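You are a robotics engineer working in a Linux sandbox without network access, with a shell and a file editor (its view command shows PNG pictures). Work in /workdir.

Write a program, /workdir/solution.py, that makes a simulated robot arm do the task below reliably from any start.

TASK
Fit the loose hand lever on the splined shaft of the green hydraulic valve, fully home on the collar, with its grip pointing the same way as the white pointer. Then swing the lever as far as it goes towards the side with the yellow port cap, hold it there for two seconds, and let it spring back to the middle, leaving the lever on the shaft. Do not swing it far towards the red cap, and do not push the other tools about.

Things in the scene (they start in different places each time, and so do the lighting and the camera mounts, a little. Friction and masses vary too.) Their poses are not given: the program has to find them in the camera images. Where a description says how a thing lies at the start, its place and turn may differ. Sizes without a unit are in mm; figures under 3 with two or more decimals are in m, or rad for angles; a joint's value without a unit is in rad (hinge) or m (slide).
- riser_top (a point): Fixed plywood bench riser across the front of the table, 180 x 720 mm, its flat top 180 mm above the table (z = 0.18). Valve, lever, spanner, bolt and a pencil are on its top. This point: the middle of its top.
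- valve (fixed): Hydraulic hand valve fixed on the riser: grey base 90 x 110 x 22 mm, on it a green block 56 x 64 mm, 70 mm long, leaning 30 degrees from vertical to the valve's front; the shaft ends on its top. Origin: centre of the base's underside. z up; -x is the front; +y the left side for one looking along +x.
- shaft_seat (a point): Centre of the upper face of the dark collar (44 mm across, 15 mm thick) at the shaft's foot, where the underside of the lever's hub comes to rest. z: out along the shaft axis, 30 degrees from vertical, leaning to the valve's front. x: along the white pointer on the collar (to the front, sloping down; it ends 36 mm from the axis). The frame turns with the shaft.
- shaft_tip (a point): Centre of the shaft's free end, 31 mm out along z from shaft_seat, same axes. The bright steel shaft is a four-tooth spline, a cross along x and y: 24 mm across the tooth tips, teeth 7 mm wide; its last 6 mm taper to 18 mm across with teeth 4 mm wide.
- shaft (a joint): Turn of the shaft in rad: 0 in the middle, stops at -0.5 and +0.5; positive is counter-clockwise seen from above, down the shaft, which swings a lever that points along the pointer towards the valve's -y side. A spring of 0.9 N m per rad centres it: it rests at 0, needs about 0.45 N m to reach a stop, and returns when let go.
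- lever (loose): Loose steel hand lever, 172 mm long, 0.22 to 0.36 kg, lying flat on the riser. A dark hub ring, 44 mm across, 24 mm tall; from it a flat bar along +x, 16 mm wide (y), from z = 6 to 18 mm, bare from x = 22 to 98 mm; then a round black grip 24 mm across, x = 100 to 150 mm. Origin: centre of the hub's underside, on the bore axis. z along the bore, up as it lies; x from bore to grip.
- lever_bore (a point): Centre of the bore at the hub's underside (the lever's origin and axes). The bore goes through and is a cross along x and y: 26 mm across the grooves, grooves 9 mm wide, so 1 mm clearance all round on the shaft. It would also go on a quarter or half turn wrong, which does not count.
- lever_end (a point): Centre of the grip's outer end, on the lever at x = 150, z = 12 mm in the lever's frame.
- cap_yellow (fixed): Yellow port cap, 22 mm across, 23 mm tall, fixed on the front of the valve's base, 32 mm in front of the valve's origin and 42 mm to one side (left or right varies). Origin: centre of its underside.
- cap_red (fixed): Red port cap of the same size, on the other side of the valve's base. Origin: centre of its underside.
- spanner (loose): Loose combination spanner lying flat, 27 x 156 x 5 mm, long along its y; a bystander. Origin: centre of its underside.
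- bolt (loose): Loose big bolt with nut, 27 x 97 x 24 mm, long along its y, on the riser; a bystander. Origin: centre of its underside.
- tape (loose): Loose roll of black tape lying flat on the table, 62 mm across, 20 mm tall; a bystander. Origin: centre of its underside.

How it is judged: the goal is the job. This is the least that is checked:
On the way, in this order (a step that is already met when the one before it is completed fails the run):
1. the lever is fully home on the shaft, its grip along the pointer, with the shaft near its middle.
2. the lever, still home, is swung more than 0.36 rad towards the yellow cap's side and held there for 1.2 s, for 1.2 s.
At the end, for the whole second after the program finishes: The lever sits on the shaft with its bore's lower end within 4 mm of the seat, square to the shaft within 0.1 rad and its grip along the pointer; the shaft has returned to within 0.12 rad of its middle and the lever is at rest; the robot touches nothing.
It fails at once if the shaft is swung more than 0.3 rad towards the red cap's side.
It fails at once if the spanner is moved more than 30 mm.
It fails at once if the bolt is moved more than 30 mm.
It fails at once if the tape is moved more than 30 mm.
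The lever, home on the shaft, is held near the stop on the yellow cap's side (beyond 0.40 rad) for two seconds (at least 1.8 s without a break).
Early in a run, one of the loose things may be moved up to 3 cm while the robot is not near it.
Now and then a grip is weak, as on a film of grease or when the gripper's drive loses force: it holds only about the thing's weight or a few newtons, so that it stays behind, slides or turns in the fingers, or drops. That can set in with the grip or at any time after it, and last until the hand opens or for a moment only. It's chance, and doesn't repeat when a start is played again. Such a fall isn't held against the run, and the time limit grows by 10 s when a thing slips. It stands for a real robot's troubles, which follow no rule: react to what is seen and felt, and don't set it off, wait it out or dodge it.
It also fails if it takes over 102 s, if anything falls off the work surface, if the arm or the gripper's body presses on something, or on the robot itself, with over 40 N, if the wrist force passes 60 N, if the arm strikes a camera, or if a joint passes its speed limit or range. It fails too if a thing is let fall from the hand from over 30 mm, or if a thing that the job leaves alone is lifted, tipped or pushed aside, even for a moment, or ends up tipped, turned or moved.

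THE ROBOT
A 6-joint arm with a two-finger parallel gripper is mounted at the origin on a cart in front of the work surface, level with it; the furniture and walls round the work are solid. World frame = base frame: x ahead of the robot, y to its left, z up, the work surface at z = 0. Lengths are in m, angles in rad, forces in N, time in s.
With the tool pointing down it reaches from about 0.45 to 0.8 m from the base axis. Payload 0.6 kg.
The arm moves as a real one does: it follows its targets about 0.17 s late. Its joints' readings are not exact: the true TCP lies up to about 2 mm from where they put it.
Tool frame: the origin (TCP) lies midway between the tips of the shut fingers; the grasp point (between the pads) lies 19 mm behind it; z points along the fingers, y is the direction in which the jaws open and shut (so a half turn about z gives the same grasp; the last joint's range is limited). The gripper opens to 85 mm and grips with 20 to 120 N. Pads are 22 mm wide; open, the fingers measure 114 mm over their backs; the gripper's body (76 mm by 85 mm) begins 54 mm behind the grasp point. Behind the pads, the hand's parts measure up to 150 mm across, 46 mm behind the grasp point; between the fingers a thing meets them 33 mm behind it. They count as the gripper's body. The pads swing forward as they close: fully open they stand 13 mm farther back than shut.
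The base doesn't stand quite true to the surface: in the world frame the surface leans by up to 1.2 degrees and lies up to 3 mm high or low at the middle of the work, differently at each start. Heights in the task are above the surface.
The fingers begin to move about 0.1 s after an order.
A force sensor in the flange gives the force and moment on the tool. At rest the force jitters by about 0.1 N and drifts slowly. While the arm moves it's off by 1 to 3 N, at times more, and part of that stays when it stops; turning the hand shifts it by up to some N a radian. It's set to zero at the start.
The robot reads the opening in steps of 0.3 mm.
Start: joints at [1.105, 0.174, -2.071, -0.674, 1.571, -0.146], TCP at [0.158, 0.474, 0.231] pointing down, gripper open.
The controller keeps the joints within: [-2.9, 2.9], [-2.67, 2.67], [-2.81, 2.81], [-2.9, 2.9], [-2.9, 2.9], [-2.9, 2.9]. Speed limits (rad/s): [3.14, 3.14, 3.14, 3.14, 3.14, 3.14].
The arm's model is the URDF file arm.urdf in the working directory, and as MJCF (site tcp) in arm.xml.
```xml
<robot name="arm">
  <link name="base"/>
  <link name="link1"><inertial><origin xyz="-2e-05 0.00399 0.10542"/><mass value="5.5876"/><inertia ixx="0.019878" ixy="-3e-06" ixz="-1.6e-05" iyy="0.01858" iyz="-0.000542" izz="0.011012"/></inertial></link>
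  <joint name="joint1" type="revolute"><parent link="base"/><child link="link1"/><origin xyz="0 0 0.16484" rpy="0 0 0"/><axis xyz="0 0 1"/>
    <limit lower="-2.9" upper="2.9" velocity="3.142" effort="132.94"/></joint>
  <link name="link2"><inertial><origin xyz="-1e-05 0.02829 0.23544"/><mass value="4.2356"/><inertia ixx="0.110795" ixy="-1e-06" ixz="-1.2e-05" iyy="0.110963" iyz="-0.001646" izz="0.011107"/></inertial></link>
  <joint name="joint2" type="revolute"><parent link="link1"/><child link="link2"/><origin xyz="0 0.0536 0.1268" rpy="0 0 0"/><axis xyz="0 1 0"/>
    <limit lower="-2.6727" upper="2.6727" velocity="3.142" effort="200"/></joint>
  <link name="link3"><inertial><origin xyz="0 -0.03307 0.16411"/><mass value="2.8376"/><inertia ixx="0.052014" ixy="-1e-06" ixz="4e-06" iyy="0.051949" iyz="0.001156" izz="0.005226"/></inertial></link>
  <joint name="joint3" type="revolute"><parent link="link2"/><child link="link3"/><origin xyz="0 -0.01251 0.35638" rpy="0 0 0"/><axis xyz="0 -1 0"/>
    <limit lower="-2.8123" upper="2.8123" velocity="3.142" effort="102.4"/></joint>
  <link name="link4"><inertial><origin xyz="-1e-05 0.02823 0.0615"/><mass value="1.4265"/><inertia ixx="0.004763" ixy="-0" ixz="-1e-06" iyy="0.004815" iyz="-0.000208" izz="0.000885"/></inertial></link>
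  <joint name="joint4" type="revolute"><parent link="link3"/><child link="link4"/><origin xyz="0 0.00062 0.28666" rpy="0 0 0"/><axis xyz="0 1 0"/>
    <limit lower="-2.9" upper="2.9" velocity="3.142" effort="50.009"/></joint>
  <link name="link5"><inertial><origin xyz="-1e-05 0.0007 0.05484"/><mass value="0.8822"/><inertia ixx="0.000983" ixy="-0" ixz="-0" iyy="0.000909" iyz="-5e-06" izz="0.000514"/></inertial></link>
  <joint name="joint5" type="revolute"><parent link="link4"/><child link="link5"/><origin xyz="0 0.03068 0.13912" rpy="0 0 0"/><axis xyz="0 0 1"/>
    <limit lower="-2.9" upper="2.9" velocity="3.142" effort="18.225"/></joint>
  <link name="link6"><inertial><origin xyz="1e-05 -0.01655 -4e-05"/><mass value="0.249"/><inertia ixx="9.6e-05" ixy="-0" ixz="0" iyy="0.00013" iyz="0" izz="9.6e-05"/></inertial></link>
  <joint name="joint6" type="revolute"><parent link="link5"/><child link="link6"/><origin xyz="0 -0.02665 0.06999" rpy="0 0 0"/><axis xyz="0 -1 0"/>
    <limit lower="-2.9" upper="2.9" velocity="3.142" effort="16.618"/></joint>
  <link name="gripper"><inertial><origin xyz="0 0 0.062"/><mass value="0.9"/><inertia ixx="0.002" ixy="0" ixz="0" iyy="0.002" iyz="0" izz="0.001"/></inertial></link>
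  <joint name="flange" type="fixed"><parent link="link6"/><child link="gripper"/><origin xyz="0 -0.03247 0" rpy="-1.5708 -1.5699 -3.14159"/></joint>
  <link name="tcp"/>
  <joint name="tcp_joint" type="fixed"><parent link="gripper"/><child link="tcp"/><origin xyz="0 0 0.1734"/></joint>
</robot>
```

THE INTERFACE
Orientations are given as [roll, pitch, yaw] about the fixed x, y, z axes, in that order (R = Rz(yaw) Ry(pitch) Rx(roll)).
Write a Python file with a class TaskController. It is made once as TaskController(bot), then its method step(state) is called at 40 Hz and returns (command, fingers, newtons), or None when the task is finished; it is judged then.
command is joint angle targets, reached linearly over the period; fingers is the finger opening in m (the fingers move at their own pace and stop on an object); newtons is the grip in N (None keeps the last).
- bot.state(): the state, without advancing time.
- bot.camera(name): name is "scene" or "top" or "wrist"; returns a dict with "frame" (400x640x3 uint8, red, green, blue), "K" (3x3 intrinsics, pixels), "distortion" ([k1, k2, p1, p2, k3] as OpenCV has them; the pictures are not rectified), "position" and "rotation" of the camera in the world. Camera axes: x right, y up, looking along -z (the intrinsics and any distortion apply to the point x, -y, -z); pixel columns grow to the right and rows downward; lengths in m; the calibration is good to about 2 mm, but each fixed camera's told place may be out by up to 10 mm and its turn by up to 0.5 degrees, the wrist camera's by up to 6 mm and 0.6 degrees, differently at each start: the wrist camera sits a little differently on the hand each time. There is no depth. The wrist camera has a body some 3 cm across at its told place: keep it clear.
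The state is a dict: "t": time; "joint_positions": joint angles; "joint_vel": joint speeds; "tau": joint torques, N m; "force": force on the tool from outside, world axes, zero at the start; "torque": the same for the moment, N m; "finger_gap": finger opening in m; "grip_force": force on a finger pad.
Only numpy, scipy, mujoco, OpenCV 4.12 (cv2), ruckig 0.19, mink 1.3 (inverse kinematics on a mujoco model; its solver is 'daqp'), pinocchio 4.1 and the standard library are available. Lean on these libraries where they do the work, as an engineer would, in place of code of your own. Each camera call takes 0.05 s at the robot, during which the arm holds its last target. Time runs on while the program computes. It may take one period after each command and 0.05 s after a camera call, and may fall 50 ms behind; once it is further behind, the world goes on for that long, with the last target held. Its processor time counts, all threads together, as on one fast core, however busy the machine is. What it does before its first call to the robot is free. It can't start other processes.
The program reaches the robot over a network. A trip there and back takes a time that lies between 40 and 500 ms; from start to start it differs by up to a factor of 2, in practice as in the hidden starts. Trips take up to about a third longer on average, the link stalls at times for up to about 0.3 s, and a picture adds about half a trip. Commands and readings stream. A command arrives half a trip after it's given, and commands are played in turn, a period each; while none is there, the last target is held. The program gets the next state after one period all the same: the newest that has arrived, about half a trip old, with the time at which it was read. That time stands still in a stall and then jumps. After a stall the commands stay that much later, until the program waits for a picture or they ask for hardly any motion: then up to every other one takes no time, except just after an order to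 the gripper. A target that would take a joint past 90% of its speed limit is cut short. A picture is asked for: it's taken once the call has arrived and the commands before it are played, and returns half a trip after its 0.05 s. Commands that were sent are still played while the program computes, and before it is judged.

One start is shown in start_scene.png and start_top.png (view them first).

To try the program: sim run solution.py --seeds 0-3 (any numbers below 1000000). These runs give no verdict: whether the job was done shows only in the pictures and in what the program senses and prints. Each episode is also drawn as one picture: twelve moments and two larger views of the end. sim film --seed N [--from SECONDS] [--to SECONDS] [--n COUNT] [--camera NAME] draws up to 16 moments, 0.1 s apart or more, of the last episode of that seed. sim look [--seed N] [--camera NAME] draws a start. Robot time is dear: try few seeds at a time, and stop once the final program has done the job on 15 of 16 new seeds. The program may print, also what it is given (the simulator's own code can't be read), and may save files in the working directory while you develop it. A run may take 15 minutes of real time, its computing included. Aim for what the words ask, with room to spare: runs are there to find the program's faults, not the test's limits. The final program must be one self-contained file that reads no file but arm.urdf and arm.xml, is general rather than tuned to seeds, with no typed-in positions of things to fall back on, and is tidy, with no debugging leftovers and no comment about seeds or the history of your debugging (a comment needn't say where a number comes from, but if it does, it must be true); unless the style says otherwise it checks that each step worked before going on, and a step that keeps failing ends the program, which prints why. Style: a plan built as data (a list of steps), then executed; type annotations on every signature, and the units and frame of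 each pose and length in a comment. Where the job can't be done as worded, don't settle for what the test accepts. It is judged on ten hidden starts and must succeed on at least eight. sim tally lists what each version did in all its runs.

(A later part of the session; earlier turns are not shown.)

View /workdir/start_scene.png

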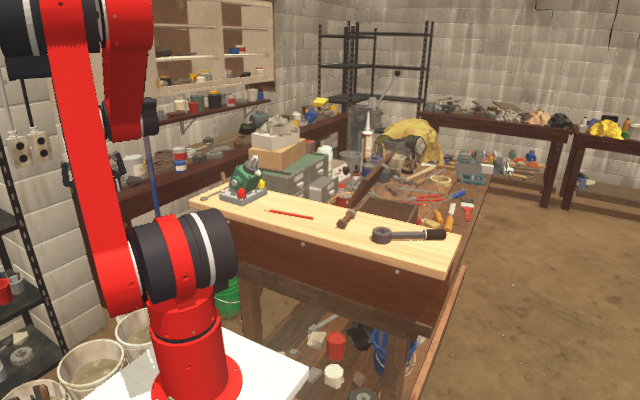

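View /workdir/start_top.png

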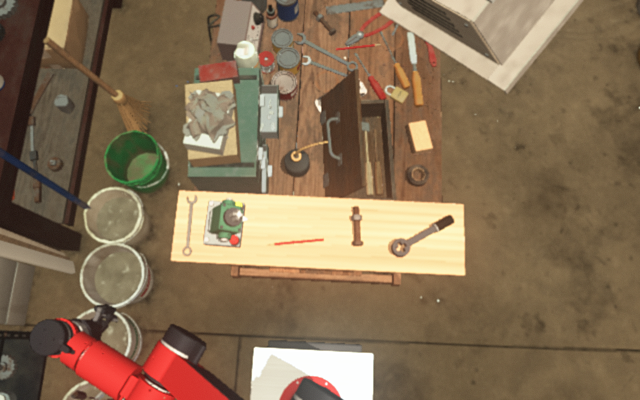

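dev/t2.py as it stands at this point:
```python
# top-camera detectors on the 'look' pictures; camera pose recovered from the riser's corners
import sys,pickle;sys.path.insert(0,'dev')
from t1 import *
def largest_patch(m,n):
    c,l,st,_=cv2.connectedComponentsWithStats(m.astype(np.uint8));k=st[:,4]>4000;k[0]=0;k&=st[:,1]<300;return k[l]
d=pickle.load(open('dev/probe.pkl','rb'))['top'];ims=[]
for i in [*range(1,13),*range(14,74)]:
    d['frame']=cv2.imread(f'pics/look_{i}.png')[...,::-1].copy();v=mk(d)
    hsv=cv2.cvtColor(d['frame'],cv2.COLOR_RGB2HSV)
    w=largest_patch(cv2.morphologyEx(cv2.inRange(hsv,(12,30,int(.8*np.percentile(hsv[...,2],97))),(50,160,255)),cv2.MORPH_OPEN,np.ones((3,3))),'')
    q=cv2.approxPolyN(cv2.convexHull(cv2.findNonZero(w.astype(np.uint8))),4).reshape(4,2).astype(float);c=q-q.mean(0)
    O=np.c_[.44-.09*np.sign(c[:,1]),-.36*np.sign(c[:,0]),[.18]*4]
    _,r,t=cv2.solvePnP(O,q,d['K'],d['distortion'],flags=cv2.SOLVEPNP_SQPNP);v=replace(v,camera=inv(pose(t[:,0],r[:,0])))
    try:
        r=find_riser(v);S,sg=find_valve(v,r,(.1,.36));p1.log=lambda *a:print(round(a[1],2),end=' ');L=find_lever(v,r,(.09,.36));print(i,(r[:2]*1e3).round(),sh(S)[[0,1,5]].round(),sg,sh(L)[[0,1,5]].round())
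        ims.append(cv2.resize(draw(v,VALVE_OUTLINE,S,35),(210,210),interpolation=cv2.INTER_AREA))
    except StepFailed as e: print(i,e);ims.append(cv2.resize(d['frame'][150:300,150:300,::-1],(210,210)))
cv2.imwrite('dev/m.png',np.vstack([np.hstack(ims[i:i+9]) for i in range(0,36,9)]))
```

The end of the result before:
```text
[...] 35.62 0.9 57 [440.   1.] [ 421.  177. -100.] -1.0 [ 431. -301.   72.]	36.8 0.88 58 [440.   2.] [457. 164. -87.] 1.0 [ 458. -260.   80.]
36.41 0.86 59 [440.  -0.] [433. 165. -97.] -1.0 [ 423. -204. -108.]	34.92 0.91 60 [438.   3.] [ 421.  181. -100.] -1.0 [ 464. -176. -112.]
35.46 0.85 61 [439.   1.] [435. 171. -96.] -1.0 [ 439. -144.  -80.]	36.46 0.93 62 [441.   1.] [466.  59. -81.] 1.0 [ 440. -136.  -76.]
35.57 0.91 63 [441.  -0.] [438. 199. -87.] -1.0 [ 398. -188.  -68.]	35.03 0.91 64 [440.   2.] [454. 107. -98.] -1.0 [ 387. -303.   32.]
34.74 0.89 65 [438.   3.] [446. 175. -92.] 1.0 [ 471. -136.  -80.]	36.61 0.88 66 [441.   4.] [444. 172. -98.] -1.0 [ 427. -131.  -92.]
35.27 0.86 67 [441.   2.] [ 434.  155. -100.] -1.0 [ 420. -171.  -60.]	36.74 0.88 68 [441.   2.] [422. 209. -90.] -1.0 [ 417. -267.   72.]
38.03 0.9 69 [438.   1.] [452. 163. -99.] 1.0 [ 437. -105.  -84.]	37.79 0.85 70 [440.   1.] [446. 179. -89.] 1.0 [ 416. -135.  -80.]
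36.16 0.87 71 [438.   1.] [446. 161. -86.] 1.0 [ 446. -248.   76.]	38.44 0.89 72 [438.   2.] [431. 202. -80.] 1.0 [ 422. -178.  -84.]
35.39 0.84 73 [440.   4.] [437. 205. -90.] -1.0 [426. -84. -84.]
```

```bash
cd /workdir; sed -i 's/k&=st\[:,1\]<300/k\&=(st[:,1]<300)\&(st[:,1]>130)/' dev/t2.py; python3 dev/t2.py | grep -E ' (16|19|55) \['; sim run dev/dbg.py --seeds 2,34,60,71
```

```text
31.39 0.87 16 [443.   1.] [476. 149. -86.] -1.0 [ 459. -119. -120.]
36.7 0.88 19 [439.   2.] [456. 213. -96.] -1.0 [430. -85. -72.]
33.62 0.9 55 [441.   0.] [465. 124. -82.] -1.0 [ 426. -265.   72.]
seed 2: ran (51.76 s, 1.16 s of it while the program computed)
  peaks (forces smoothed over 0.04 s; joint_speed as a share of its limit): {'wrist_N': 17.51, 'joint_speed': 0.52}
  printed:
    0.0 == survey 
    0.4 block 38.7751 88.1691
    0.4 [0.44 0.   0.18] [ 438.13  177.21  280.      0.     30.   -103.1 ] 1.0
    0.4 == measure valve 
    4.7 block 34.3553 85.3188
    4.7 [ 428.34  173.87  280.      0.     30.   -108.65] 1.0 [ 428.47  174.07  277.74    2.02   30.42 -103.6 ] 0.8533
    12.4 valve [ 427.06  175.44  283.9     1.05   30.59 -103.7 ] [-2.67 -2.85 -5.54 -0.08  0.17  0.22] 0.8333
    12.4 == locate lever 
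    14.8 lever score 0.8749
    17.7 lever score 0.8173
    17.7 lever [ 492.86 -172.11  176.25    0.34   -0.27   89.29] 0.9947
    20.3 lever [ 494.14 -171.69  178.01    0.08   -1.4    89.22] 0.2737
    Step 'locate lever' failed: the lever's outline does not match the pictures.
    20.3 == locate lever RECOVER
    22.0 == locate lever 
    24.8 lever score 0.8759
    27.7 lever score 0.8172
    27.7 lever [ 492.9  -172.03  176.34    0.16   -0.46   89.3 ] 1.0
    30.3 lever [ 494.07 -171.67  177.98    0.34   -1.42   89.22] 0.2737
    Step 'locate lever' failed: the lever's outline does not match the pictures.
    30.3 == locate lever RECOVER
    32.0 == locate lever 
    34.8 lever score 0.8748
    37.6 lever score 0.8179
    37.6 lever [ 492.84 -172.04  176.35    0.37   -0.44   89.28] 0.9947
    40.2 lever [ 494.14 -171.71  177.96    0.14   -1.29   89.23] 0.2684
    Step 'locate lever' failed: the lever's outline does not match the pictures.
    40.2 == locate lever RECOVER
    41.9 == locate lever 
    44.6 lever score 0.876
    47.5 lever score 0.8176
    47.5 lever [ 492.84 -172.04  176.37    0.35   -0.38   89.28] 0.9947
    50.1 lever [ 494.11 -171.69  177.85    0.23   -1.37   89.23] 0.2789
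    Step 'locate lever' failed: the lever's outline does not match the pictures.
    Giving up: 'locate lever' has failed 4 times.
    dev/run_f8867e0b.pkl
    peak locate lever 19.15 [-16.1    1.64  13.3 ]
seed 34: ran (50.73 s, 0.4 s of it while the program computed)
  peaks (forces smoothed over 0.04 s; joint_speed as a share of its limit): {'wrist_N': 17.95, 'joint_speed': 0.52}
  printed:
    0.0 == survey 
    0.3 block 36.4013 88.8002
    0.3 [ 0.43 -0.01  0.18] [431.56 189.94 280.     0.    30.   -88.32] -1.0
    0.3 == measure valve 
    4.3 block 35.511 79.4626
    4.3 [430.37 198.3  280.     0.    30.   -84.74] -1.0 [433.26 200.07 277.2   -1.55  29.57 -88.5 ] 0.82
    11.2 valve [434.68 201.31 281.15  -1.25  29.82 -88.71] [ 1.6  -2.79 -2.99 -0.09 -0.01  0.03] 0.7267
    11.2 == locate lever 
    13.4 lever score 0.7862
    15.9 lever score 0.872
    15.9 lever [ 462.05 -267.11  174.86    0.05    1.    112.33] 0.9842
    18.3 lever [ 462.36 -266.53  176.16    0.16   -0.95  112.4 ] 0.9526
    18.3 == pick lever 
    21.9 grip 0.013 102.047 [-0.01  0.57  1.5 ]
    23.9 hold [ 0.02 -0.37 -0.56 -0.03 -0.96  0.2 ] 0.9403
    23.9 == carry lever 
    26.5 == align lever 
    28.6 hold [ 0.   -0.42 -0.34 -0.04 -1.23  0.19] 0.7761
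    28.6 align [-0.2   0.09 -0.01  0.   -0.    0.  ] 0.7333
    30.3 == push home 
    34.4 pushed [ 0.   0.  -2.2] [ 0.43 -2.28  7.54] [-0.07  0.75  0.68  0.17 -0.03  0.07]
    36.0 hold [-0.01 -0.34  0.76 -0.04 -0.76  0.17] 0.8605
    36.0 home [-0.08  0.15  1.85  0.01  0.49 -0.01] [0.18 1.39 7.19]
    36.0 == swing and hold 
    41.9 held 0.6545 0.6501 1.1855 -0.1344
    41.9 == let spring back 
    44.8 == inspect 
    49.2 on shaft [-0.8  -0.91  1.3   1.26  5.44 -0.79] 0.7183
    Done: the lever is fitted, was held at the yellow stop and is back in the middle.
    dev/run_74a5c457.pkl
    peak let spring back 42.325 [17.44 -1.25 -9.88]
seed 60: ran (53.12 s, 0.44 s of it while the program computed)
  peaks (forces smoothed over 0.04 s; joint_speed as a share of its limit): {'wrist_N': 14.97, 'joint_speed': 0.55}
  printed:
    0.0 == survey 
    0.4 block 36.3393 91.8559
    0.4 [0.44 0.   0.18] [468.08  53.55 280.    -0.    30.   -80.63] 1.0
    0.4 == measure valve 
    5.0 block 34.7487 84.7357
    5.0 [461.72  67.72 280.    -0.    30.   -83.73] 1.0 [458.93  67.86 280.     1.46  29.6  -80.17] 0.8467
    12.2 valve [455.96  59.2  282.79   0.6   29.46 -80.22] [-4.41  4.99 -2.8  -0.31  0.    0.03] 0.66
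    12.2 == locate lever 
    14.6 lever score 0.8473
    18.1 lever score 0.9004
    18.1 lever [ 448.59 -125.11  178.69    0.36    1.23  -76.33] 1.0
    20.6 lever [ 448.61 -125.75  180.37    0.37    0.05  -76.33] 1.0
    20.6 == pick lever 
    24.2 grip 0.013 102.3207 [-0.63  0.52  1.48]
    26.3 hold [ 0.05 -0.22 -0.62  0.02 -0.55 -0.26] 0.9851
    26.3 == carry lever 
    27.8 == align lever 
    30.1 hold [ 0.12 -0.24 -0.47  0.04 -0.91 -0.17] 0.709
    30.1 align [-0.3   0.32 -0.01  0.   -0.    0.  ] 0.4933
    31.7 == push home 
    35.8 pushed [ 0.  -0.  -2.4] [-0.15 -0.82  7.02] [ 0.19  0.7   1.15  0.17 -0.1   0.05]
    37.8 hold [ 0.32 -0.26  0.22  0.04 -0.79 -0.13] 0.8837
    37.8 home [0.42 0.73 1.76 0.08 0.08 0.04] [1.24 0.32 8.42]
    37.8 == swing and hold 
    43.7 held 0.6545 0.6454 0.9224 -0.0342
    43.7 == let spring back 
    46.9 == inspect 
    51.5 on shaft [-0.05  0.56  1.57 -0.86  3.89  0.92] 0.8028
    Done: the lever is fitted, was held at the yellow stop and is back in the middle.
    dev/run_43a20994.pkl
    peak swing and hold 42.7583 [-9.21 -4.77  9.13]
seed 71: ran (52.58 s, 0.51 s of it while the program computed)
  peaks (forces smoothed over 0.04 s; joint_speed as a share of its limit): {'wrist_N': 13.73, 'joint_speed': 0.52}
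  printed:
    0.0 == survey 
    0.4 block 34.8114 88.7765
    0.4 [0.42 0.01 0.18] [420.87 206.91 280.     0.    30.   -89.28] -1.0
    0.4 == measure valve 
    4.5 block 37.9484 80.1029
    4.5 [428.37 204.29 280.     0.    30.   -93.77] -1.0 [426.16 208.71 272.1    2.04  29.35 -88.9 ] 0.8667
    11.3 valve [425.26 208.62 275.15   1.53  29.31 -88.89] [-0.69 -0.32 -3.84  0.05 -0.06  0.26] 0.8
    11.3 == locate lever 
    13.7 lever score 0.8375
    17.3 lever score 0.9092
    17.3 lever [ 426.53 -103.35  174.68   -0.26    1.18  -83.78] 1.0
    19.8 lever [ 426.54 -104.77  179.18    0.15   -0.59  -83.77] 0.9737
    19.8 == pick lever 
    23.4 grip 0.013 102.1753 [0.27 1.14 2.  ]
    25.6 hold [ 0.66 -0.6  -1.37  0.11 -0.99 -0.09] 0.9776
    25.6 == carry lever 
    27.6 == align lever 
    29.9 hold [ 0.83 -0.52 -1.45  0.13 -1.74 -0.22] 0.7537
    29.9 align [-0.38  0.14 -0.01  0.   -0.    0.  ] 0.6933
    31.5 == push home 
    35.3 pushed [ 0. -0. -1.] [ 1.45 -2.24  7.26] [ 0.06  0.8   1.92  0.17 -0.04  0.05]
    37.2 hold [ 0.89 -0.48 -0.49  0.13 -1.3  -0.26] 0.8721
    37.2 home [ 0.13  0.66  2.93  0.09  0.4  -0.03] [2.03 0.45 6.36]
    37.2 == swing and hold 
    43.2 held 0.6633 0.6566 1.2463 -0.0038
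    43.2 == let spring back 
    46.3 == inspect 
    51.0 on shaft [-0.85 -0.67  1.41  0.17  5.23 -0.88] 0.831
    Done: the lever is fitted, was held at the yellow stop and is back in the middle.
    dev/run_5ee149f6.pkl
    peak push home 35.7333 [ -5.97 -10.81   7.4 ]
seed 2 drawn, picture: /workdir/pics/film_9_2.png
seed 34 drawn, picture: /workdir/pics/film_9_34.png
seed 60 drawn, picture: /workdir/pics/film_9_60.png
seed 71 drawn, picture: /workdir/pics/film_9_71.png
4 run
```

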